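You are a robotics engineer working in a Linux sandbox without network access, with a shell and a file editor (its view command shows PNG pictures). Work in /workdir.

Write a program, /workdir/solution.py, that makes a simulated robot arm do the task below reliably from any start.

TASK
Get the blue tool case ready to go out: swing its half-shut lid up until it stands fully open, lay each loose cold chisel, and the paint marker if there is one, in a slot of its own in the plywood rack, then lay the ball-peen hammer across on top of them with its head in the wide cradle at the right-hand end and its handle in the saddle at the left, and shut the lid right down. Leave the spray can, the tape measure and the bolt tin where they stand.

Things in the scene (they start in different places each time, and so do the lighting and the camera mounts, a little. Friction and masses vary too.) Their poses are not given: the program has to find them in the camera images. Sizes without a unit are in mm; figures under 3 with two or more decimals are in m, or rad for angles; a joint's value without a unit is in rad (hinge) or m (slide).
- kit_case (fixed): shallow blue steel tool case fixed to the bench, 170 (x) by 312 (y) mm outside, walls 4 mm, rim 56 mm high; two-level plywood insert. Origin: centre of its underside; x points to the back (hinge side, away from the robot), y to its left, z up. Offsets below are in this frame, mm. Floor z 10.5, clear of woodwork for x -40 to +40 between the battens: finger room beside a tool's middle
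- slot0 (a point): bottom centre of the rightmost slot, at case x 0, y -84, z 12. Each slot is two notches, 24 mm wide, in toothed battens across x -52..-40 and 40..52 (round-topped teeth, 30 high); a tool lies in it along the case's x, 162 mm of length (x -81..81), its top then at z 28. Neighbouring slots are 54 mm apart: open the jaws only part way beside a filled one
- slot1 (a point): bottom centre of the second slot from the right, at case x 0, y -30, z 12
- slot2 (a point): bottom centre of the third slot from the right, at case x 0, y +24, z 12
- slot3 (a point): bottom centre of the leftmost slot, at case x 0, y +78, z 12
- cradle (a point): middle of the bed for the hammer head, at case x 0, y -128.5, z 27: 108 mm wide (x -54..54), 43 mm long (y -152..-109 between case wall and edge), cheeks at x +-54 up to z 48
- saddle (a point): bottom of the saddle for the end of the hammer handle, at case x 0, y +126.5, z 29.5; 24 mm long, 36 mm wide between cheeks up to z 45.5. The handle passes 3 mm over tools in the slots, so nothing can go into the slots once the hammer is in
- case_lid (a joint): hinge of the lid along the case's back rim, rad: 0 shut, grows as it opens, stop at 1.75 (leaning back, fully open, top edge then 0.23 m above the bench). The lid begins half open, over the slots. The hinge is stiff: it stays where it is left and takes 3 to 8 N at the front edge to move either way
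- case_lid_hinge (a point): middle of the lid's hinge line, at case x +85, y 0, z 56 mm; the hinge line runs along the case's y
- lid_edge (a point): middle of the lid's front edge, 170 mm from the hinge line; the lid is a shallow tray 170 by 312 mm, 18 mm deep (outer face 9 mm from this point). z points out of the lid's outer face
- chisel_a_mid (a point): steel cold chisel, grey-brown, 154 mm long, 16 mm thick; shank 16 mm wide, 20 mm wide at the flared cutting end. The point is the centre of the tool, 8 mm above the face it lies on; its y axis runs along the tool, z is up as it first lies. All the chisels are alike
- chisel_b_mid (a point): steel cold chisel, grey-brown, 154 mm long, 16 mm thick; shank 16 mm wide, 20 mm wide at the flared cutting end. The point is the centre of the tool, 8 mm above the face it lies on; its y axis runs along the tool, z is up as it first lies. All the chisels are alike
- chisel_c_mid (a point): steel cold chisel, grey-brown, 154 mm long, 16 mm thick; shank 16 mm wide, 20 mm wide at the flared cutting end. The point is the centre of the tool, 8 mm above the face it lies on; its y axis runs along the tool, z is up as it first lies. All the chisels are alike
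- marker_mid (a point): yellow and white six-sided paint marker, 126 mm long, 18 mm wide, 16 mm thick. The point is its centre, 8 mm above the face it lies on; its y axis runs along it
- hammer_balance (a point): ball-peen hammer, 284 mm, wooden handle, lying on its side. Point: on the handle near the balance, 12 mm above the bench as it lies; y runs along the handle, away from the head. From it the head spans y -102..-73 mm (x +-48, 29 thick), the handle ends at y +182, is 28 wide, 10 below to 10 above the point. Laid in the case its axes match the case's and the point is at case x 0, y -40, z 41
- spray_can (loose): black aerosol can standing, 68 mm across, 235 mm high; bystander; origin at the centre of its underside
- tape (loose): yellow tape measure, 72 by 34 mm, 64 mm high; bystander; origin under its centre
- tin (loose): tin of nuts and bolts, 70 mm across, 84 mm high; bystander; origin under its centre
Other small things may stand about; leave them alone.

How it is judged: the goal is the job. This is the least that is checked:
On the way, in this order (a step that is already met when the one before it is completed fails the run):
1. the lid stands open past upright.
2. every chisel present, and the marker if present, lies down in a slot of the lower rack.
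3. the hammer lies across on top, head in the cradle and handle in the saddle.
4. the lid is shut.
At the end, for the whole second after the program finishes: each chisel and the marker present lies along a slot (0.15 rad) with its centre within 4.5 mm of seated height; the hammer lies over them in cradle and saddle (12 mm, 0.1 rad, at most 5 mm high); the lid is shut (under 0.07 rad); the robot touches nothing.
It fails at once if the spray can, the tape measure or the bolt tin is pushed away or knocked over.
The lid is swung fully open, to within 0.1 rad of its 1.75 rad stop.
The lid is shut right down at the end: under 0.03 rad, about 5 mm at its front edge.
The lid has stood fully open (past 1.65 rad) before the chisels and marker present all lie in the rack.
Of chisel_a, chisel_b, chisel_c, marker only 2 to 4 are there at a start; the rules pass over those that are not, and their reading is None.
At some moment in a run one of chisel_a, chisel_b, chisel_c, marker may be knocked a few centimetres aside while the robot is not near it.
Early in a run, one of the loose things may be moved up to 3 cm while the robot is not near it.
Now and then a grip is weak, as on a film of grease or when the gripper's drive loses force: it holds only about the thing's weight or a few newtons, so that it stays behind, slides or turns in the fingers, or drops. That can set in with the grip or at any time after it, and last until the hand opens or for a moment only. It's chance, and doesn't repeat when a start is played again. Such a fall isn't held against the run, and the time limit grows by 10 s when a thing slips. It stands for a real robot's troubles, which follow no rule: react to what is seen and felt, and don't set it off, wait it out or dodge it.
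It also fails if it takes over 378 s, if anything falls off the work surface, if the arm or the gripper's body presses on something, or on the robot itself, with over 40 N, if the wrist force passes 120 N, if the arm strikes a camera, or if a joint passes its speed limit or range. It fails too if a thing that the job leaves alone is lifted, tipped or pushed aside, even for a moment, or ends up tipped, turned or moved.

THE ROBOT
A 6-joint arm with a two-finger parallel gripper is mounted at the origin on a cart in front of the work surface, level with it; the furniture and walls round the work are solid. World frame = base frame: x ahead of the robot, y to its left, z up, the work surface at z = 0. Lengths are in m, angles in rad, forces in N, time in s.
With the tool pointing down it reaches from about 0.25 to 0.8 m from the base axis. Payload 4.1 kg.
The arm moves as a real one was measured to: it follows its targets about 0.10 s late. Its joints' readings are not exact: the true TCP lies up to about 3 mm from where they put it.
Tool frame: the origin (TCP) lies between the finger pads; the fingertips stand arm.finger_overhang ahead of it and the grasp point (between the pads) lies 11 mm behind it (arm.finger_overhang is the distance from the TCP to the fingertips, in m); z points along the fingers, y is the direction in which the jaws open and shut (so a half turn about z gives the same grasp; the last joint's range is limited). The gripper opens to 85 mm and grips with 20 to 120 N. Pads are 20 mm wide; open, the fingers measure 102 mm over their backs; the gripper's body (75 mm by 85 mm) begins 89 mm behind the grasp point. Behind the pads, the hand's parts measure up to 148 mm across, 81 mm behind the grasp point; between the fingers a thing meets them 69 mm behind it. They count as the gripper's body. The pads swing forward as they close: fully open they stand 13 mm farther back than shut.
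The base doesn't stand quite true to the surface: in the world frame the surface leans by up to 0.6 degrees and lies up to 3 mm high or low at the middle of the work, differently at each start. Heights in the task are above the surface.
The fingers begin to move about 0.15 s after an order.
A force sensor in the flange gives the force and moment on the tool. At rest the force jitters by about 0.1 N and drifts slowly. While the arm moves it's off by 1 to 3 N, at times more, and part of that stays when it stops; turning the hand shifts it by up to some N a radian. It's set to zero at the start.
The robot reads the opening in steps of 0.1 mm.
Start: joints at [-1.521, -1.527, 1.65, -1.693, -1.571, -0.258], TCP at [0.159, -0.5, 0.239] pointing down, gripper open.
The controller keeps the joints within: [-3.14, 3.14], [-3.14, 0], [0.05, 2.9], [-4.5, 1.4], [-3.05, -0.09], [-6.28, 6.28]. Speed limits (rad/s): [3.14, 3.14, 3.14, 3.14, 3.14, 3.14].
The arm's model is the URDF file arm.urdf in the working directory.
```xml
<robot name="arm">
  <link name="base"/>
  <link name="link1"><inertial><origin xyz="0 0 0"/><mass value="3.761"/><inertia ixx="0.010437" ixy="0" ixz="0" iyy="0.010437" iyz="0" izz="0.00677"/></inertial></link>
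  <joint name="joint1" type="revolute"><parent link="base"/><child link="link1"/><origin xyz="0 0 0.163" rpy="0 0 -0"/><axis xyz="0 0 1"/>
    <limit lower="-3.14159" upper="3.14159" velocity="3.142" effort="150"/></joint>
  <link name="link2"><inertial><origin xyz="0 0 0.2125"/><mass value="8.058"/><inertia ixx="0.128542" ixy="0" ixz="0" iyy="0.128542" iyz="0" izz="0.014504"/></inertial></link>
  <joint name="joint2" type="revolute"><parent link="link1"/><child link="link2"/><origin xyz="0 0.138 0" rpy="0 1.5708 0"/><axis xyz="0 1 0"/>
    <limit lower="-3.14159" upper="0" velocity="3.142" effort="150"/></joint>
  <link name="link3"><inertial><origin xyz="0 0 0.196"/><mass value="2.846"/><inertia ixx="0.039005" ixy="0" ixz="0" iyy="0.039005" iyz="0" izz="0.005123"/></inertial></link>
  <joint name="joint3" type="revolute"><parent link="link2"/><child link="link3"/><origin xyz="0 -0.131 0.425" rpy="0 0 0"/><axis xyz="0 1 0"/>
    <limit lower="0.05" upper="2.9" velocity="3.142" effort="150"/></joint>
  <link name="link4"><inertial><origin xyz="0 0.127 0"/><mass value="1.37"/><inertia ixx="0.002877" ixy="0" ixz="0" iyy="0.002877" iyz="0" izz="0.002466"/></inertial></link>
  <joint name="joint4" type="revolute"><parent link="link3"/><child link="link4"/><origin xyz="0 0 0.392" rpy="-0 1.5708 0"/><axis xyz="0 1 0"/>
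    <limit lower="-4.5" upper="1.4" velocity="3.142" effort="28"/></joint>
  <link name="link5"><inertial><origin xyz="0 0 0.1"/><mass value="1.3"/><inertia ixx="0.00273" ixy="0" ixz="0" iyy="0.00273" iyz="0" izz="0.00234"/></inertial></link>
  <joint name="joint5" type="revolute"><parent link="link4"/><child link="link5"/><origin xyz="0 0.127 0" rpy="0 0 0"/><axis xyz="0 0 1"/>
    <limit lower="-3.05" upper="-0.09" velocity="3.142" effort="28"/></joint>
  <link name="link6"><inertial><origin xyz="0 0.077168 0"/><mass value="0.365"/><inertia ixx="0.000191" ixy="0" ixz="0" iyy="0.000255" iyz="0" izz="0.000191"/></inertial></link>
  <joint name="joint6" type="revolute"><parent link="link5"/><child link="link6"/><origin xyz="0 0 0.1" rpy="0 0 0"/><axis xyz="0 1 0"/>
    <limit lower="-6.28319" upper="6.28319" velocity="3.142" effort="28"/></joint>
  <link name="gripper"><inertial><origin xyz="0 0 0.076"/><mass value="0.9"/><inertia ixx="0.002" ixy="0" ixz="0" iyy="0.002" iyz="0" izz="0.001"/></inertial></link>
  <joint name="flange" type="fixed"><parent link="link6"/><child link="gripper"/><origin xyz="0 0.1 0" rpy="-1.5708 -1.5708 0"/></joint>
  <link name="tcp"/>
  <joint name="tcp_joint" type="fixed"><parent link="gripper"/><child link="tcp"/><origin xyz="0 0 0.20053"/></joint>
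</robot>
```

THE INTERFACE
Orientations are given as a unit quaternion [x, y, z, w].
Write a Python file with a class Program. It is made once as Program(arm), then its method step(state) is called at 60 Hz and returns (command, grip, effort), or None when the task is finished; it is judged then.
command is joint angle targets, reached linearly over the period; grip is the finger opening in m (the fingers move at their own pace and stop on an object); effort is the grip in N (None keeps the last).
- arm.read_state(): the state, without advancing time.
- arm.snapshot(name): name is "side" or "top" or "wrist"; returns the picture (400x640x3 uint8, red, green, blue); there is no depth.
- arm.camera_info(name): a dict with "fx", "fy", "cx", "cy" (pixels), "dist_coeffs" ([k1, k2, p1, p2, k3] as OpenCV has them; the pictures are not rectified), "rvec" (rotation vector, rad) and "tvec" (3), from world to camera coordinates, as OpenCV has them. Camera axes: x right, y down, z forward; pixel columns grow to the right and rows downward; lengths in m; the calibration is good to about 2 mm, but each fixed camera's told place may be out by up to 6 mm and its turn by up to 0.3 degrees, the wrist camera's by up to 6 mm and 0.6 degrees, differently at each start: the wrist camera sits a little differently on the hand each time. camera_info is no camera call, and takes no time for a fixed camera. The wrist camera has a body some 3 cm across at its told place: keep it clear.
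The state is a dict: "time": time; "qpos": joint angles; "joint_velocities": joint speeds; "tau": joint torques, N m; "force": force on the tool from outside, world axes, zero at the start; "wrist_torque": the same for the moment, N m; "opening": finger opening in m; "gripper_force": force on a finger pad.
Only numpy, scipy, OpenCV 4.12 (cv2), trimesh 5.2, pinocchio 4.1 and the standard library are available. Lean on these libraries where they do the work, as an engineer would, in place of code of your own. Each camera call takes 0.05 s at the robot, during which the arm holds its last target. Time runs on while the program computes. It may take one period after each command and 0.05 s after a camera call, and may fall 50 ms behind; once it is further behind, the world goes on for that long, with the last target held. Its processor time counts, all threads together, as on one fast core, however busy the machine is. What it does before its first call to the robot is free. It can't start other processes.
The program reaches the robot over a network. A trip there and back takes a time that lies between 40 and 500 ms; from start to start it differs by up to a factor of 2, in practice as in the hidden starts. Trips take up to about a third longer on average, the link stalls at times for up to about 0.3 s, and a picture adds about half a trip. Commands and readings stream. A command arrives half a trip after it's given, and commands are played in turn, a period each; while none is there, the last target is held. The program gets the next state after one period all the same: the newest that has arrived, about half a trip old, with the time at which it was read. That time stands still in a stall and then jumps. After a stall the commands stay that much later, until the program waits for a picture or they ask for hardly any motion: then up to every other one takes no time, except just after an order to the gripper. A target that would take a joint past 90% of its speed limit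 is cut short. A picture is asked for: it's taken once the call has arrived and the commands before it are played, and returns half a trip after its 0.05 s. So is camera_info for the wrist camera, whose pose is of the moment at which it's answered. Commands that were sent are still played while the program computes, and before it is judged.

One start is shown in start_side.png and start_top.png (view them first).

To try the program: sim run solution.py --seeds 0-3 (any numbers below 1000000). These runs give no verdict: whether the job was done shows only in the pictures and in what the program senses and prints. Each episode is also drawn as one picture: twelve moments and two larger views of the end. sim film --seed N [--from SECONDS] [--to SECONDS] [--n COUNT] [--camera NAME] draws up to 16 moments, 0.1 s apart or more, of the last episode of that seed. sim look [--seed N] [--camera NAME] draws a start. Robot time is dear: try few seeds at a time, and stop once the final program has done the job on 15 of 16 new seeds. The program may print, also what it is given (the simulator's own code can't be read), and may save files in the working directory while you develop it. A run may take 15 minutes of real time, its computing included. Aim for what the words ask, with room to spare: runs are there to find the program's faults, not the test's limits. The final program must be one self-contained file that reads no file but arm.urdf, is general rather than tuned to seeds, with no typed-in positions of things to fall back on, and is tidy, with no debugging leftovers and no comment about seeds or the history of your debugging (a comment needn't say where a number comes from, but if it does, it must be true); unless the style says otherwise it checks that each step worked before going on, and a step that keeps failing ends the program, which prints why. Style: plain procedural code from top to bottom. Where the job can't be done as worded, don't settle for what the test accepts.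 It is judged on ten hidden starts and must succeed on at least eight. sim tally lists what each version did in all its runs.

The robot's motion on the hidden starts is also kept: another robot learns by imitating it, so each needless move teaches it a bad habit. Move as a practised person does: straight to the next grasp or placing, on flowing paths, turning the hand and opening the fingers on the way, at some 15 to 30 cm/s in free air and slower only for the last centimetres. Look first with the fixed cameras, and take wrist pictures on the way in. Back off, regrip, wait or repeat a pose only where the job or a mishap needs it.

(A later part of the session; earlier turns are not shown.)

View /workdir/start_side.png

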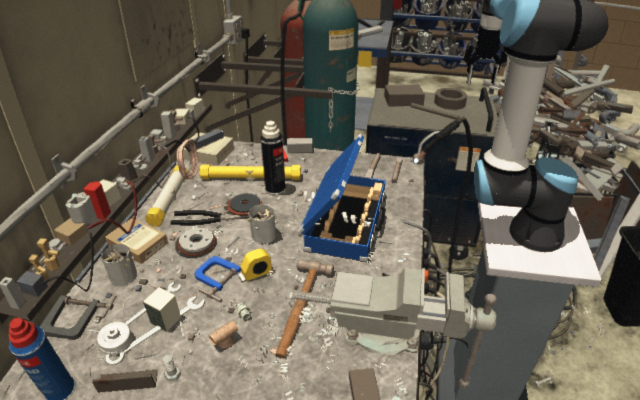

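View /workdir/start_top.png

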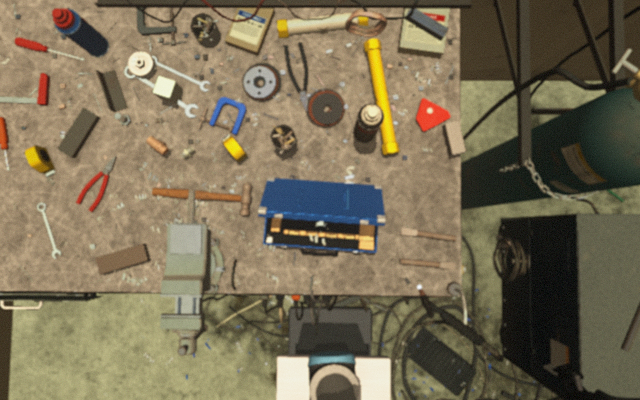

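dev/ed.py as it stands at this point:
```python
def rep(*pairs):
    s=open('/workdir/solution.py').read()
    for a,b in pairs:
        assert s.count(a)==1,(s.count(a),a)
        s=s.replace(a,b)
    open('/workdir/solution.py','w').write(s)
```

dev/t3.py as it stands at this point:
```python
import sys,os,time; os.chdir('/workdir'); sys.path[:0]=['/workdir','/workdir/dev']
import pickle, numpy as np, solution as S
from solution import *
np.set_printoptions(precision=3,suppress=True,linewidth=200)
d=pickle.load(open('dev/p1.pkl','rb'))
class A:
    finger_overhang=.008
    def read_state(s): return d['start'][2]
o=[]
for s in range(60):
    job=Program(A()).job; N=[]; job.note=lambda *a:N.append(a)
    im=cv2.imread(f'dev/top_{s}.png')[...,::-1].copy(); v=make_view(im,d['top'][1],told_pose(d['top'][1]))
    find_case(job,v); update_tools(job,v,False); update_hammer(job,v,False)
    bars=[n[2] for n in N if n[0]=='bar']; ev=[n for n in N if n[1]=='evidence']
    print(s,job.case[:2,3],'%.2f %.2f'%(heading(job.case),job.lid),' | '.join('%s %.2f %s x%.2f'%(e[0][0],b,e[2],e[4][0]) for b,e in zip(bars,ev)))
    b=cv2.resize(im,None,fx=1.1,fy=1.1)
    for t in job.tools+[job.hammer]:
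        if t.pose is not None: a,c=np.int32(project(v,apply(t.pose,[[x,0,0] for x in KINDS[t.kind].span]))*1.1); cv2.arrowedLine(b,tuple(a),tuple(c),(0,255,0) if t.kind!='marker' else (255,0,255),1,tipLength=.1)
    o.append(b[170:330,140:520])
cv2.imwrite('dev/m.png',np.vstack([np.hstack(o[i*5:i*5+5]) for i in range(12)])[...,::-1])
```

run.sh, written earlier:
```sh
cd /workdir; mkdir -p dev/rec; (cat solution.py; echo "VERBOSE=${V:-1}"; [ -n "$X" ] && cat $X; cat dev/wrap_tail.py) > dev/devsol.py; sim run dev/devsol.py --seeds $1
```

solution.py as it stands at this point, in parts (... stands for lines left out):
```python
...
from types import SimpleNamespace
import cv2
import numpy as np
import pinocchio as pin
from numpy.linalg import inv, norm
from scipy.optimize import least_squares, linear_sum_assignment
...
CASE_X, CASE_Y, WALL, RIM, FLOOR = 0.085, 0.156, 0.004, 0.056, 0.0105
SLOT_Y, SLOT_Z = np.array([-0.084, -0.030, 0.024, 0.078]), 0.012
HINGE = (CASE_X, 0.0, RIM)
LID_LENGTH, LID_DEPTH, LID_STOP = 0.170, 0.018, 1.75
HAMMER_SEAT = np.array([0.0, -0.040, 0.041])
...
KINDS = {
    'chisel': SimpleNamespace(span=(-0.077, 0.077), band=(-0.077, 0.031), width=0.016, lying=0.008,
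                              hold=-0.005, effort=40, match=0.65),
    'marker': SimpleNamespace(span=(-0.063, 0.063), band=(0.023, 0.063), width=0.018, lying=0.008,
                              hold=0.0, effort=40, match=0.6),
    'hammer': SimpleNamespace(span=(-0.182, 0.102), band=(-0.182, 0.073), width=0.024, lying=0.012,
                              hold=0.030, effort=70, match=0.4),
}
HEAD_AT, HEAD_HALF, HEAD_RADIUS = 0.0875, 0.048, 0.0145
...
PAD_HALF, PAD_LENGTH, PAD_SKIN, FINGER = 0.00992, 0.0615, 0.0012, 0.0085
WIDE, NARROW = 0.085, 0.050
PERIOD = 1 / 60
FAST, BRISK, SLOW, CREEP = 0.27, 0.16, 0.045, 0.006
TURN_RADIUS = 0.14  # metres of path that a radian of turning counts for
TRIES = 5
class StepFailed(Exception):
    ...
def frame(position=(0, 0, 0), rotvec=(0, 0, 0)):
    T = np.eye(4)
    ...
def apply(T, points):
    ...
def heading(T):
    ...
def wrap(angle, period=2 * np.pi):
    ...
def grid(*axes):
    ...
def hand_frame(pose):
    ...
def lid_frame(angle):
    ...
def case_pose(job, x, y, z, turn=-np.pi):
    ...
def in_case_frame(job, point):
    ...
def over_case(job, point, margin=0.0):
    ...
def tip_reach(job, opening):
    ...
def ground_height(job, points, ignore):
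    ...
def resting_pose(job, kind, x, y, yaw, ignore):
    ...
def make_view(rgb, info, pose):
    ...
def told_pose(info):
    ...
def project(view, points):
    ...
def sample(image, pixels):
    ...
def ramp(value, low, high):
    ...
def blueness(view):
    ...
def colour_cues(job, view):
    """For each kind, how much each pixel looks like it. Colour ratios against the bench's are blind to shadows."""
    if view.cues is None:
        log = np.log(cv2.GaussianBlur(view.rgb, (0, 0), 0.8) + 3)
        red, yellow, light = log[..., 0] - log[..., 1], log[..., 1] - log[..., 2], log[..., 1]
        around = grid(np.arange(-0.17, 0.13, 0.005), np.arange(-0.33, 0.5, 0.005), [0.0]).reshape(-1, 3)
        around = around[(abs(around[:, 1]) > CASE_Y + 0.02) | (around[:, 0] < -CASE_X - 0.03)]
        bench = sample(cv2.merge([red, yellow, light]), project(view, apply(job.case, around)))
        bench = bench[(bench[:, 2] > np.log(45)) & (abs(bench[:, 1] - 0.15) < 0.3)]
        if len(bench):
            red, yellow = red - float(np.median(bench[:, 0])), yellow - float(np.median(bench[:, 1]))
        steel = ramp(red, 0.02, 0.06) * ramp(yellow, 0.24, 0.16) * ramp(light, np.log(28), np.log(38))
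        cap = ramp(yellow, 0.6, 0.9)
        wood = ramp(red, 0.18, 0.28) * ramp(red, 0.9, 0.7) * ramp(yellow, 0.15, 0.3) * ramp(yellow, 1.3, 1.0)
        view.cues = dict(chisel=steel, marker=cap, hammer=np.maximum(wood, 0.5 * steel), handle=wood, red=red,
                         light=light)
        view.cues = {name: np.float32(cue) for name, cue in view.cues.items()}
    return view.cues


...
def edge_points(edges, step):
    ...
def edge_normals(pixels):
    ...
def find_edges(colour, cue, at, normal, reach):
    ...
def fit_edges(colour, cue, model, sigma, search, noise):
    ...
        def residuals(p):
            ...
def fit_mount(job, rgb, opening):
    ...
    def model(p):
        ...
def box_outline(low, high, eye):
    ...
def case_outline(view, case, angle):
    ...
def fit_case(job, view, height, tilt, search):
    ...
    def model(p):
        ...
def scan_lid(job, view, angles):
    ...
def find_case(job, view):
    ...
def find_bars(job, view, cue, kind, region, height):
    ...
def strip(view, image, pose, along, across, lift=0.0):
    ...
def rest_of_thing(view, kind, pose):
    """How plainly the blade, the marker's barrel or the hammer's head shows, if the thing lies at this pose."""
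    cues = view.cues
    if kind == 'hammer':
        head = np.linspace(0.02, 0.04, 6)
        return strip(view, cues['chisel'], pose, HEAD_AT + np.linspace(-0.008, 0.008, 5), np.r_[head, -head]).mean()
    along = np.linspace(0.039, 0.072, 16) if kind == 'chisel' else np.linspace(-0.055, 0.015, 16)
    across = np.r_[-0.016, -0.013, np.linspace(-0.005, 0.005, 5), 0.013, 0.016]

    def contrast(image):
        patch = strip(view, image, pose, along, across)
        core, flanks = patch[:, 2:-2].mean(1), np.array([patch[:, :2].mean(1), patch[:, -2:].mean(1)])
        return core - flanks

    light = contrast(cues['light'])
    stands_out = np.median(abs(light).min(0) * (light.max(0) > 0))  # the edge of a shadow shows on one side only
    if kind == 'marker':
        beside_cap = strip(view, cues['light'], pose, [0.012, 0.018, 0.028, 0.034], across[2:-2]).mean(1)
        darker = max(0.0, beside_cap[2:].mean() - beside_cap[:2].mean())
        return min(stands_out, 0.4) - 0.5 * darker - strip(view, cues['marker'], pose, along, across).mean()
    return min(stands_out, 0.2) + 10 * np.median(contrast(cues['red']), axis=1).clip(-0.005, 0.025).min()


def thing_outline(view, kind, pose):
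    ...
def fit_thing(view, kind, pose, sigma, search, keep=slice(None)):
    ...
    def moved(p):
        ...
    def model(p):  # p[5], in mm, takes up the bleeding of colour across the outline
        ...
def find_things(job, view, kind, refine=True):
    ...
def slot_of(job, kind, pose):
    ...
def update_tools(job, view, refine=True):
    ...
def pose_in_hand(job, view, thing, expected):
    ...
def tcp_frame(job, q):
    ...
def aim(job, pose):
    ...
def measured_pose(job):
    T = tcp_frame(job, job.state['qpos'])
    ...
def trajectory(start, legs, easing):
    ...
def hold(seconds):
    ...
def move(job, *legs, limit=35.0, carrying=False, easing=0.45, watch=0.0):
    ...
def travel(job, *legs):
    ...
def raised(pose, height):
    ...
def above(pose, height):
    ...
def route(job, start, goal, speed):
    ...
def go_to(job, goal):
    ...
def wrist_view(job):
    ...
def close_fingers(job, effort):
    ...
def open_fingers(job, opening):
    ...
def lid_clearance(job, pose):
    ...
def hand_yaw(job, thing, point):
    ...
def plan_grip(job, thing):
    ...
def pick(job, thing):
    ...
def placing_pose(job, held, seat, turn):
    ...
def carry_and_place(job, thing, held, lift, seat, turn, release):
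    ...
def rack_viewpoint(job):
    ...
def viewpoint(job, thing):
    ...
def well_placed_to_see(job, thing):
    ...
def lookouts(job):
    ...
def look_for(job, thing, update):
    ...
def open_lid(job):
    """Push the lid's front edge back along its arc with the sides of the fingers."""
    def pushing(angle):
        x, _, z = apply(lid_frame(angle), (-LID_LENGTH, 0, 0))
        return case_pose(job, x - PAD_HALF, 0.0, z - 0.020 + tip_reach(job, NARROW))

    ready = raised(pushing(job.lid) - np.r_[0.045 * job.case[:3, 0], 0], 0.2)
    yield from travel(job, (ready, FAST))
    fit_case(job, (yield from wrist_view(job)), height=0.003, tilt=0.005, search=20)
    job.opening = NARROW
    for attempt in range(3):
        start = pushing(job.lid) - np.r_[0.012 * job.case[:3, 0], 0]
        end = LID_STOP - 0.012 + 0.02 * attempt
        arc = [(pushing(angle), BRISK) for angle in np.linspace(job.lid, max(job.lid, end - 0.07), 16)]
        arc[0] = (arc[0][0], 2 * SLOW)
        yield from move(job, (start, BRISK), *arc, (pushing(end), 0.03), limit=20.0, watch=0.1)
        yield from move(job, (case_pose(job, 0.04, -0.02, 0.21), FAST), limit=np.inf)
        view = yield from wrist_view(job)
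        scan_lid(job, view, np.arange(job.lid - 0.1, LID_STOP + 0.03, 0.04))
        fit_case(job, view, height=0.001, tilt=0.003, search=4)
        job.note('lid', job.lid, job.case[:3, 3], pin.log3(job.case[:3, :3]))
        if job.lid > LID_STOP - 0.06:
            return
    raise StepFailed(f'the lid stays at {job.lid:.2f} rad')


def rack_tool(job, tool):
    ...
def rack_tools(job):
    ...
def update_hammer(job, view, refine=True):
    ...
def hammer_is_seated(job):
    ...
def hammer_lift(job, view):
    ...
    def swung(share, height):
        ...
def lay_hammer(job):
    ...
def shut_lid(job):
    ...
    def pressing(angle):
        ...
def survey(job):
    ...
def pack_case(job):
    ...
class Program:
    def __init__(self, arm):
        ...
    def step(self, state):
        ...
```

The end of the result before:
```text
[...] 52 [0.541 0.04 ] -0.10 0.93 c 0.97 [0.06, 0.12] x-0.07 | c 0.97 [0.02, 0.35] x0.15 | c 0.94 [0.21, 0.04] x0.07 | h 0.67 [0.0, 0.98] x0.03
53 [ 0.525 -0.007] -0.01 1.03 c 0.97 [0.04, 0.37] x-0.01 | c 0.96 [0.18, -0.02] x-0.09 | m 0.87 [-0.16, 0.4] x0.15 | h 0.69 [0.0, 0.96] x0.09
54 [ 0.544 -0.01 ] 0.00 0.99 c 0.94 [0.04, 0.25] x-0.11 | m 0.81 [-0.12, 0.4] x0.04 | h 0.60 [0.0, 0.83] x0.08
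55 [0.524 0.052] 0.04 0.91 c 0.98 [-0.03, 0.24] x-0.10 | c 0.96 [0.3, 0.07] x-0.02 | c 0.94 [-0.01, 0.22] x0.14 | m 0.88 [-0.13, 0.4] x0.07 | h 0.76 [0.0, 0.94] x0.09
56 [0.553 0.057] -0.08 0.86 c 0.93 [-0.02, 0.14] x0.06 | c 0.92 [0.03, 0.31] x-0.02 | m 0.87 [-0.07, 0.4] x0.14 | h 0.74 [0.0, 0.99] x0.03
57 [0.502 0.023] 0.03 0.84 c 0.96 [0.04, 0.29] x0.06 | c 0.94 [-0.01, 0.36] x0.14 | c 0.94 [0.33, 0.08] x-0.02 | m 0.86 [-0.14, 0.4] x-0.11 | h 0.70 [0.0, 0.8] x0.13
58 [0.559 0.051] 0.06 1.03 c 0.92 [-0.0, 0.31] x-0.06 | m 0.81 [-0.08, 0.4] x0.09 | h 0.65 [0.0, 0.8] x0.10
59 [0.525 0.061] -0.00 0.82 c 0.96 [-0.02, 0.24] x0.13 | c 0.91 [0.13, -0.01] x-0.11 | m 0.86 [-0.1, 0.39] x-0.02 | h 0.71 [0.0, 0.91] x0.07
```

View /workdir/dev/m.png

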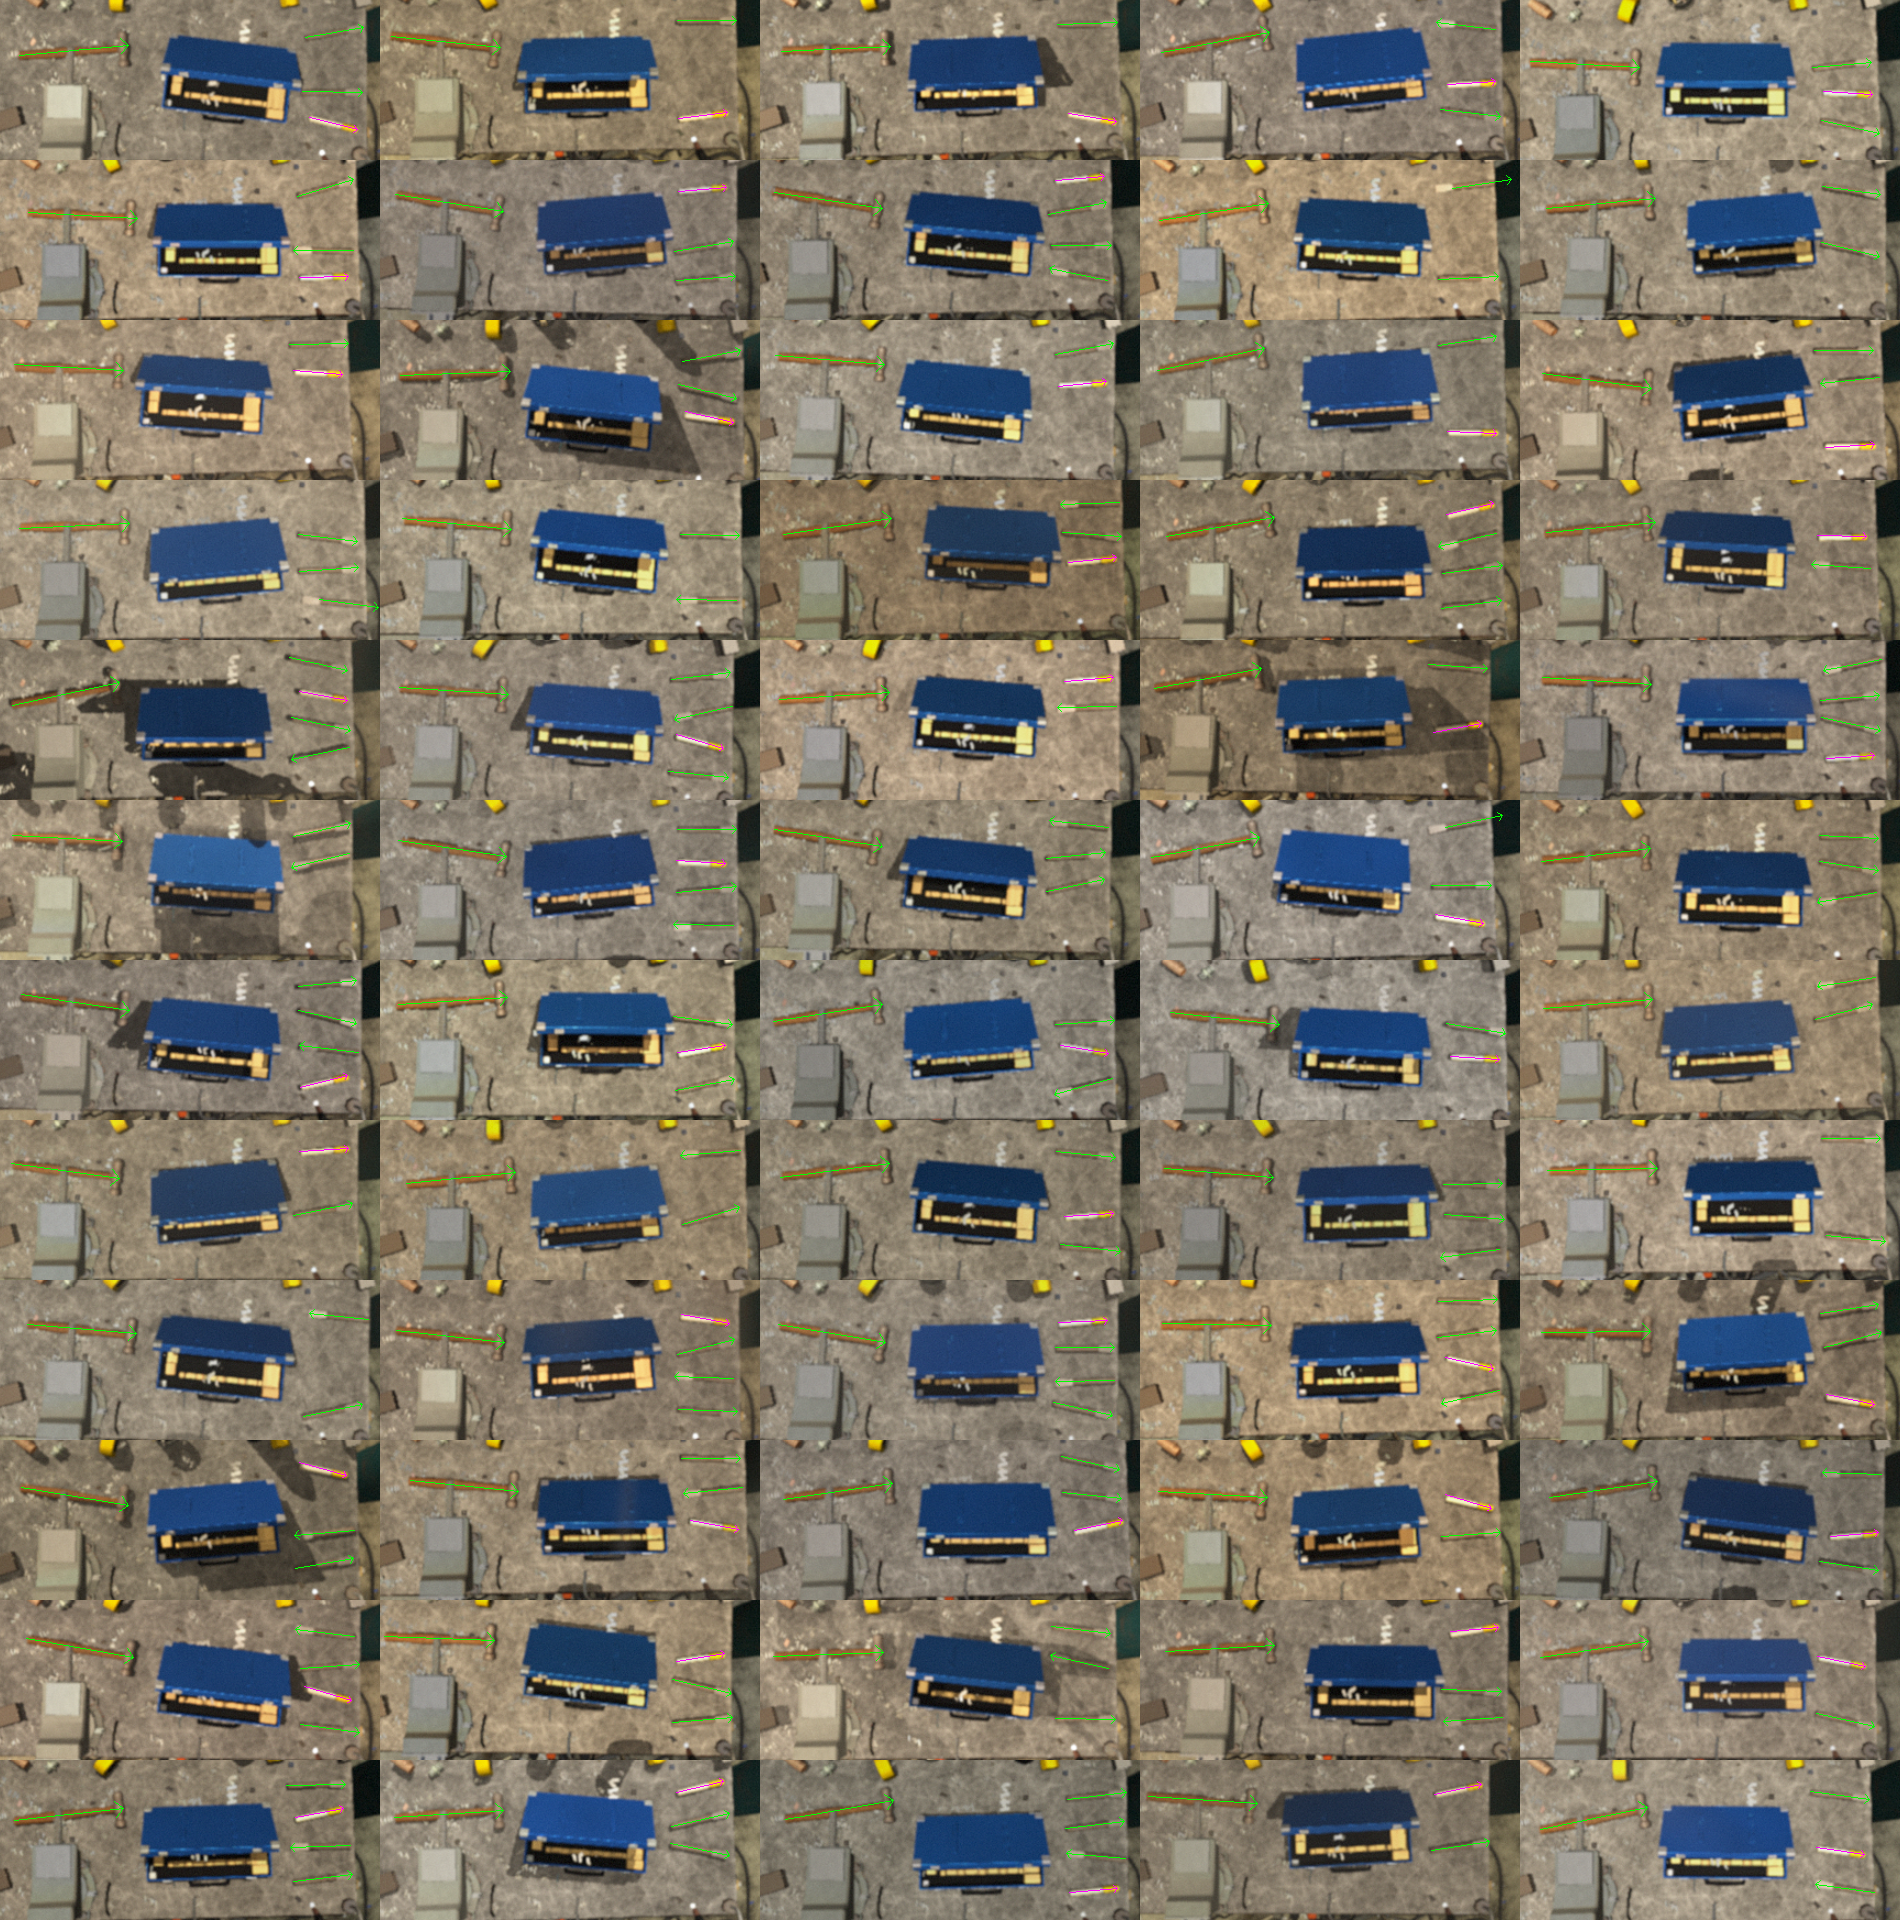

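```bash
cd /workdir/dev; python3 - <<'E'
from ed import rep
rep(("""    return min(stands_out, 0.2) + 10 * np.median(contrast(cues['red']), axis=1).clip(-0.005, 0.025).min()
""","""    tinted = np.median(contrast(cues['red']), axis=1).clip(-0.005, 0.025).min()
    return min(stands_out, 0.2) + 10 * tinted - 0.5 * strip(view, cues['not_grey'], pose, along, across[2:-2]).mean()
"""),
("""        view.cues = dict(chisel=steel, marker=cap, hammer=np.maximum(wood, 0.5 * steel), handle=wood, red=red,
                         light=light)
""","""        not_grey = np.maximum(ramp(abs(yellow), 0.07, 0.14), ramp(light, np.log(38), np.log(28)))
        view.cues = dict(chisel=steel, marker=cap, hammer=np.maximum(wood, 0.5 * steel), handle=wood, red=red,
                         light=light, not_grey=not_grey)
"""),
("tilt=0.005, search=20","tilt=0.005, search=30"))
E
python3 t3.py | python3 -c "
import sys,re
for l in sys.stdin:
    for m in re.finditer(r'c [\d.]+ \[(\S+), (\S+)\]',l):
        if abs(float(m[1])-float(m[2]))<.1 or l.split()[0] in ('8','15','28'): print(l.split()[0],m[0])
"; bash run.sh 0
```

```text
4 c 0.91 [0.02, 0.08]
5 c 0.95 [0.15, 0.07]
8 c 0.94 [0.03, 0.12]
8 c 0.93 [0.04, -0.35]
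15 c 0.95 [-0.02, 0.22]
15 c 0.94 [-0.09, 0.25]
15 c 0.91 [0.08, 0.08]
22 c 0.94 [0.15, 0.15]
28 c 0.95 [0.26, -0.02]
28 c 0.94 [0.01, 0.21]
41 c 0.92 [0.04, 0.1]
52 c 0.97 [0.06, 0.12]
seed 0: ran (17.47 s, 0.45 s of it while the program computed)
  peaks (forces smoothed over 0.04 s; joint_speed as a share of its limit): {'wrist_N': 57.31, 'joint_speed': 0.54}
  printed:
    0.0 bar chisel 0.97
    0.0 bar chisel 0.94
    0.0 chisel evidence [0.04, 0.34] True [ 0.1579 -0.2627  0.008 ] -1.3885095224186206
    0.0 chisel evidence [-0.33, 0.27] True [ 0.0034 -0.2736  0.008 ] -1.5959169298247815
    0.0 bar marker 0.86
    0.0 marker evidence [-0.1, 0.4] True [-0.0762 -0.2846  0.008 ] -1.815176189080954
    0.0 bar hammer 0.7
    0.0 hammer evidence [0.0, 0.88] True [0.0415 0.3649 0.012 ] -1.4763526596732153
    7.2 lid 1.7464301260264217 [ 0.5341  0.0024 -0.0002] [ 0.0032 -0.0052 -0.1066]
    9.4 bar chisel 0.96
    9.4 bar chisel 0.78
    9.4 chisel evidence [0.13, 0.28] True [ 0.1557 -0.2628  0.0082] -1.375893308528598
    9.4 chisel evidence [0.08, 0.18] False [ 0.004  -0.2925  0.008 ] -1.5444871336070054
    9.4 bar marker 0.96
    9.4 marker evidence [-0.12, 0.4] True [-0.079  -0.2833  0.008 ] -1.801697025621434
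    10.9 pick marker [ 0.4254 -0.2709  0.0098 -1.8017] 0.05 None
    13.7 in hand marker [ 0. -0.] 0.9978622794151305 1.0 [-0.0007 -0.0002  0.0002] [-0.     -0.0056 -0.0018]
    15.1 place marker [ 0.5243 -0.0813  0.0232 -3.2464] None
    Giving up: the hand ran into something.
    dev/rec/001_2309.pkl
seed 0 drawn, picture: /workdir/pics/film_5_0.png
1 run
```

```bash
cd /workdir/dev; cat > show.py <<'E'
import sys,pickle,glob,numpy as np,cv2
np.set_printoptions(precision=4,suppress=True,linewidth=220)
R=pickle.load(open(glob.glob('/workdir/dev/rec/%03d_*'%int(sys.argv[1]))[0],'rb'))
if len(sys.argv)>2:
    L=np.array(R['log']); a,b=map(float,sys.argv[2:4]); k=int(sys.argv[4]) if len(sys.argv)>4 else 4
    for l in L[(L[:,0]>a)&(L[:,0]<b)][::k]: print('%.2f'%l[0],l[1:5],l[5:9],l[9:12].round(1),l[12:15].round(3),l[15:18])
V=[v['rgb'].copy() for v in R['views'][1:]]
for v,im in zip(R['views'][1:],V): cv2.putText(im,'%.1f'%v['t'],(5,20),0,.7,(0,255,0),2)
V+=[V[0]*0]*(-len(V)%3)
cv2.imwrite('/workdir/dev/m.png',np.vstack([np.hstack(V[i:i+3]) for i in range(0,len(V),3)])[...,::-1])
E
python3 show.py 1 10.3 18 6
```

View /workdir/dev/m.png

View /workdir/pics/film_5_0.png

```text
10.31 [ 0.4254 -0.2709  0.0299 -1.8017] [ 0.4301 -0.2724  0.0774 -1.806 ] [ 2.4 -2.  -0.2] [-0.044 -0.072  0.01 ] [0.05   0.0501 0.    ]
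10.40 [ 0.4254 -0.2709  0.0202 -1.8017] [ 0.4271 -0.2714  0.0567 -1.8034] [ 2.2 -0.6 -0.2] [-0.027 -0.075  0.009] [0.05   0.0501 0.    ]
10.51 [ 0.4254 -0.2709  0.0147 -1.8017] [ 0.4256 -0.2709  0.0373 -1.8021] [ 2.5 -1.5 -0.2] [-0.032 -0.074  0.005] [0.05   0.0501 0.    ]
10.60 [ 0.4254 -0.2709  0.0113 -1.8017] [ 0.4253 -0.2708  0.0258 -1.8018] [ 3.2 -1.5 -0.1] [-0.046 -0.092  0.006] [0.05   0.0501 0.    ]
10.71 [ 0.4254 -0.2709  0.0099 -1.8017] [ 0.4253 -0.2708  0.0174 -1.8017] [ 2.6 -1.6  0.1] [-0.049 -0.1    0.002] [0.05   0.0501 0.    ]
10.78 [ 0.4254 -0.2709  0.0098 -1.8017] [ 0.4254 -0.2709  0.014  -1.8017] [ 2.1 -1.7  0.2] [-0.043 -0.092  0.001] [0.05   0.0501 0.    ]
10.89 [ 0.4254 -0.2709  0.0098 -1.8017] [ 0.4253 -0.2708  0.0109 -1.8017] [ 2.6 -1.3  0.4] [-0.044 -0.097  0.003] [0.     0.0501 0.    ]
11.00 [ 0.4254 -0.2709  0.0098 -1.8017] [ 0.4253 -0.2709  0.0099 -1.8017] [ 3.  -1.  -0.5] [-0.035 -0.101  0.008] [0.     0.0501 0.    ]
11.10 [ 0.4254 -0.2709  0.0098 -1.8017] [ 0.4254 -0.2709  0.0097 -1.8017] [ 2.7 -1.5 -0.1] [-0.041 -0.093  0.004] [0.     0.0501 0.    ]
11.21 [ 0.4254 -0.2709  0.0098 -1.8017] [ 0.4254 -0.2709  0.0097 -1.8017] [ 2.7 -1.1 -0.4] [-0.036 -0.097  0.006] [0.     0.0404 0.    ]
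11.30 [ 0.4254 -0.2709  0.0098 -1.8017] [ 0.4254 -0.2709  0.0097 -1.8017] [ 2.7 -1.2 -0.2] [-0.04  -0.092 -0.001] [0.     0.0266 0.    ]
11.41 [ 0.4254 -0.2709  0.0098 -1.8017] [ 0.4256 -0.271   0.01   -1.8017] [ 2.5 -0.7  3.7] [0.191 0.012 0.002] [ 0.      0.0133 41.2291]
11.51 [ 0.4254 -0.2709  0.0098 -1.8017] [ 0.4256 -0.271   0.01   -1.8017] [ 2.6 -0.6  3.4] [ 0.103 -0.054  0.001] [ 0.      0.0133 41.1955]
11.57 [ 0.4254 -0.2709  0.0115 -1.8017] [ 0.4255 -0.271   0.01   -1.8017] [ 2.5 -0.7  3.6] [ 0.102 -0.05  -0.   ] [ 0.      0.0133 41.1945]
11.70 [ 0.4254 -0.2709  0.0191 -1.8017] [ 0.4255 -0.271   0.01   -1.8017] [ 2.9 -1.2  1.9] [-0.02  -0.172  0.01 ] [ 0.      0.0133 41.0886]
11.80 [ 0.4254 -0.2709  0.0368 -1.8017] [ 0.4253 -0.2708  0.0104 -1.8017] [ 3.1 -1.  -0.9] [-0.03  -0.102  0.004] [ 0.      0.0133 40.8598]
11.88 [ 0.4256 -0.2705  0.0612 -1.8048] [ 0.4252 -0.2707  0.0128 -1.8017] [ 2.6 -1.7 -1.8] [-0.039 -0.105  0.002] [ 0.      0.0133 40.8585]
12.01 [ 0.4278 -0.2662  0.0816 -1.8372] [ 0.4251 -0.2707  0.0278 -1.8017] [ 2.5 -2.  -2.8] [-0.053 -0.079 -0.003] [ 0.      0.0133 40.8567]
12.10 [ 0.4339 -0.2547  0.0908 -1.9255] [ 0.4254 -0.2707  0.0471 -1.8026] [ 2.5 -1.7 -1.7] [-0.066 -0.081 -0.01 ] [ 0.      0.0133 40.8582]
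12.20 [ 0.4426 -0.2381  0.0923 -2.0515] [ 0.4267 -0.269   0.0701 -1.8186] [ 2.5 -2.5  1.3] [-0.141 -0.04   0.   ] [ 0.      0.0133 40.8618]
12.31 [ 0.4517 -0.2208  0.0926 -2.1839] [ 0.4313 -0.2607  0.0864 -1.8843] [ 2.7 -2.6  0.8] [-0.171 -0.042  0.009] [ 0.      0.0133 40.8636]
12.41 [ 0.4609 -0.2034  0.0929 -2.3164] [ 0.4386 -0.2464  0.0915 -1.992 ] [ 2.4 -1.9 -0.6] [-0.12  -0.098  0.009] [ 0.      0.0133 40.8611]
12.49 [ 0.47   -0.186   0.0932 -2.4489] [ 0.4459 -0.2323  0.0924 -2.0977] [ 3.2 -1.6 -0.3] [-0.091 -0.13   0.014] [ 0.      0.0133 40.8602]
12.58 [ 0.4791 -0.1687  0.0935 -2.5813] [ 0.4542 -0.2164  0.0927 -2.2179] [ 4.3 -3.  -0.8] [-0.108 -0.16   0.019] [ 0.      0.0133 40.8576]
12.71 [ 0.4882 -0.1513  0.0937 -2.7138] [ 0.4655 -0.1947  0.093  -2.3832] [ 4.2 -5.2 -0. ] [-0.143 -0.169  0.018] [ 0.      0.0133 40.8541]
12.80 [ 0.4974 -0.1339  0.094  -2.8462] [ 0.4739 -0.1788  0.0933 -2.5046] [ 4.1 -4.6 -0.5] [-0.163 -0.175  0.024] [ 0.      0.0133 40.854 ]
12.91 [ 0.5065 -0.1165  0.0943 -2.9787] [ 0.4838 -0.16    0.0936 -2.6481] [ 4.5 -6.2 -0.9] [-0.195 -0.162  0.033] [ 0.      0.0133 40.853 ]
12.99 [ 0.5154 -0.0997  0.0946 -3.1071] [ 0.4914 -0.1455  0.0938 -2.7585] [ 4.3 -7.5 -0.4] [-0.225 -0.153  0.028] [ 0.      0.0133 40.853 ]
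13.11 [ 0.522  -0.0871  0.0948 -3.2032] [ 0.5021 -0.1252  0.0941 -2.913 ] [ 4.4 -6.9 -0.7] [-0.262 -0.153  0.044] [ 0.      0.0133 40.853 ]
13.21 [ 0.5247 -0.0819  0.0948 -3.2431] [ 0.5111 -0.1081  0.0944 -3.0436] [ 4.6 -8.5 -0.5] [-0.244 -0.177  0.047] [ 0.      0.0133 40.8532]
13.30 [ 0.5251 -0.0812  0.0948 -3.2482] [ 0.5179 -0.0949  0.0946 -3.1426] [ 4.7 -8.4 -1.2] [-0.217 -0.188  0.056] [ 0.      0.0133 40.8529]
13.39 [ 0.5251 -0.0812  0.0948 -3.2482] [ 0.5226 -0.0859  0.0948 -3.2098] [ 4.5 -8.4 -0.4] [-0.189 -0.195  0.056] [ 0.      0.0133 40.8533]
13.79 [ 0.5251 -0.0812  0.0948 -3.2482] [ 0.5251 -0.0812  0.0948 -3.2481] [ 3.3 -9.4 -0.7] [-0.316 -0.126  0.067] [ 0.      0.0133 40.8526]
13.88 [ 0.525  -0.0812  0.0943 -3.2481] [ 0.5251 -0.0812  0.0948 -3.2481] [ 3.5 -9.4 -0.4] [-0.315 -0.131  0.068] [ 0.      0.0133 40.8521]
13.97 [ 0.5248 -0.0813  0.0897 -3.2475] [ 0.5251 -0.0812  0.0948 -3.2482] [ 3.3 -9.4 -0.4] [-0.324 -0.134  0.072] [ 0.      0.0133 40.8521]
14.08 [ 0.5245 -0.0813  0.0783 -3.2467] [ 0.5251 -0.0812  0.0946 -3.2481] [ 3.5 -9.3  0.1] [-0.32  -0.13   0.064] [ 0.      0.0133 40.8532]
14.18 [ 0.5243 -0.0813  0.0631 -3.2464] [ 0.525  -0.0813  0.0921 -3.2478] [ 3.3 -8.8  0.6] [-0.301 -0.122  0.076] [ 0.      0.0133 40.8536]
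14.28 [ 0.5243 -0.0813  0.0498 -3.2464] [ 0.5248 -0.0814  0.0842 -3.2471] [ 3.5 -9.5 -0.2] [-0.309 -0.112  0.069] [ 0.      0.0133 40.8524]
14.39 [ 0.5243 -0.0813  0.0414 -3.2464] [ 0.5244 -0.0813  0.0699 -3.2465] [ 3.5 -9.4 -0.3] [-0.305 -0.111  0.071] [ 0.      0.0133 40.8528]
14.49 [ 0.5243 -0.0813  0.0363 -3.2464] [ 0.5243 -0.0813  0.0574 -3.2465] [ 3.7 -8.7 -0.3] [-0.306 -0.122  0.071] [ 0.      0.0133 40.8519]
14.59 [ 0.5243 -0.0813  0.0318 -3.2464] [ 0.5242 -0.0813  0.0468 -3.2464] [ 3.8 -8.8 -1.3] [-0.308 -0.128  0.066] [ 0.      0.0133 40.8516]
14.69 [ 0.5243 -0.0813  0.0275 -3.2464] [ 0.5242 -0.0813  0.0397 -3.2464] [ 3.6 -8.9 -0.8] [-0.296 -0.137  0.066] [ 0.      0.0133 40.8519]
14.78 [ 0.5243 -0.0813  0.0244 -3.2464] [ 0.5243 -0.0813  0.0356 -3.2464] [ 4. -9. -0.] [-0.304 -0.141  0.062] [ 0.      0.0133 40.8522]
14.89 [ 0.5243 -0.0813  0.0233 -3.2464] [ 0.5243 -0.0813  0.0303 -3.2464] [ 3.6 -9.4 -0.1] [-0.309 -0.146  0.07 ] [ 0.      0.0133 40.8529]
14.99 [ 0.5243 -0.0813  0.0232 -3.2464] [ 0.5243 -0.0813  0.0264 -3.2464] [ 3.6 -8.9 -0.3] [-0.303 -0.121  0.066] [ 0.      0.0133 40.8527]
15.09 [ 0.5243 -0.0813  0.0232 -3.2464] [ 0.5242 -0.0813  0.024  -3.2464] [ 3.2 -8.9 -0. ] [-0.312 -0.128  0.071] [ 0.      0.0133 40.8524]
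15.19 [ 0.5243 -0.0813  0.0232 -3.2464] [ 0.5242 -0.0813  0.0232 -3.2464] [ 3.5 -8.9 -0.1] [-0.316 -0.121  0.07 ] [ 0.04    0.0133 40.8522]
15.27 [ 0.5243 -0.0813  0.0232 -3.2464] [ 0.5243 -0.0813  0.0232 -3.2464] [ 3.4 -9.4  0.1] [-0.326 -0.133  0.069] [ 0.04    0.0133 40.8525]
15.38 [ 0.5243 -0.0813  0.0232 -3.2464] [ 0.5243 -0.0813  0.0232 -3.2464] [ 3.1 -9.3 -0.1] [-0.319 -0.122  0.063] [ 0.04    0.0133 40.8528]
15.48 [ 0.5243 -0.0813  0.0232 -3.2464] [ 0.5243 -0.0813  0.0232 -3.2464] [ 3.  -9.2  0.4] [-0.316 -0.122  0.062] [0.05   0.0218 0.    ]
15.59 [ 0.5243 -0.0813  0.0233 -3.2464] [ 0.5244 -0.0802  0.0229 -3.2459] [ 12.5  13.5 -10.1] [ 6.65  -2.799  0.165] [ 0.05    0.0377 11.2234]
15.68 [ 0.5243 -0.0813  0.0261 -3.2464] [ 0.5245 -0.0789  0.0226 -3.2448] [11.1  9.4 -5.9] [ 5.261 -2.133  0.131] [0.05   0.0398 9.3595]
15.78 [ 0.5243 -0.0813  0.0352 -3.2464] [ 0.5245 -0.0789  0.0226 -3.2447] [11.5  8.9 -7.3] [ 5.153 -2.286  0.152] [0.05   0.0398 9.14  ]
15.89 [ 0.5243 -0.081   0.0359 -3.2462] [ 0.5243 -0.0753  0.0224 -3.2426] [ 25.4  31.3 -37.2] [12.508 -6.709  0.366] [ 0.05    0.0494 20.2047]
15.98 [ 0.5244 -0.0781  0.0225 -3.2444] [ 0.5228 -0.0752  0.0267 -3.2427] [ 12.2  29.4 -36.9] [11.958 -2.886  0.012] [ 0.05    0.0495 18.4584]
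```

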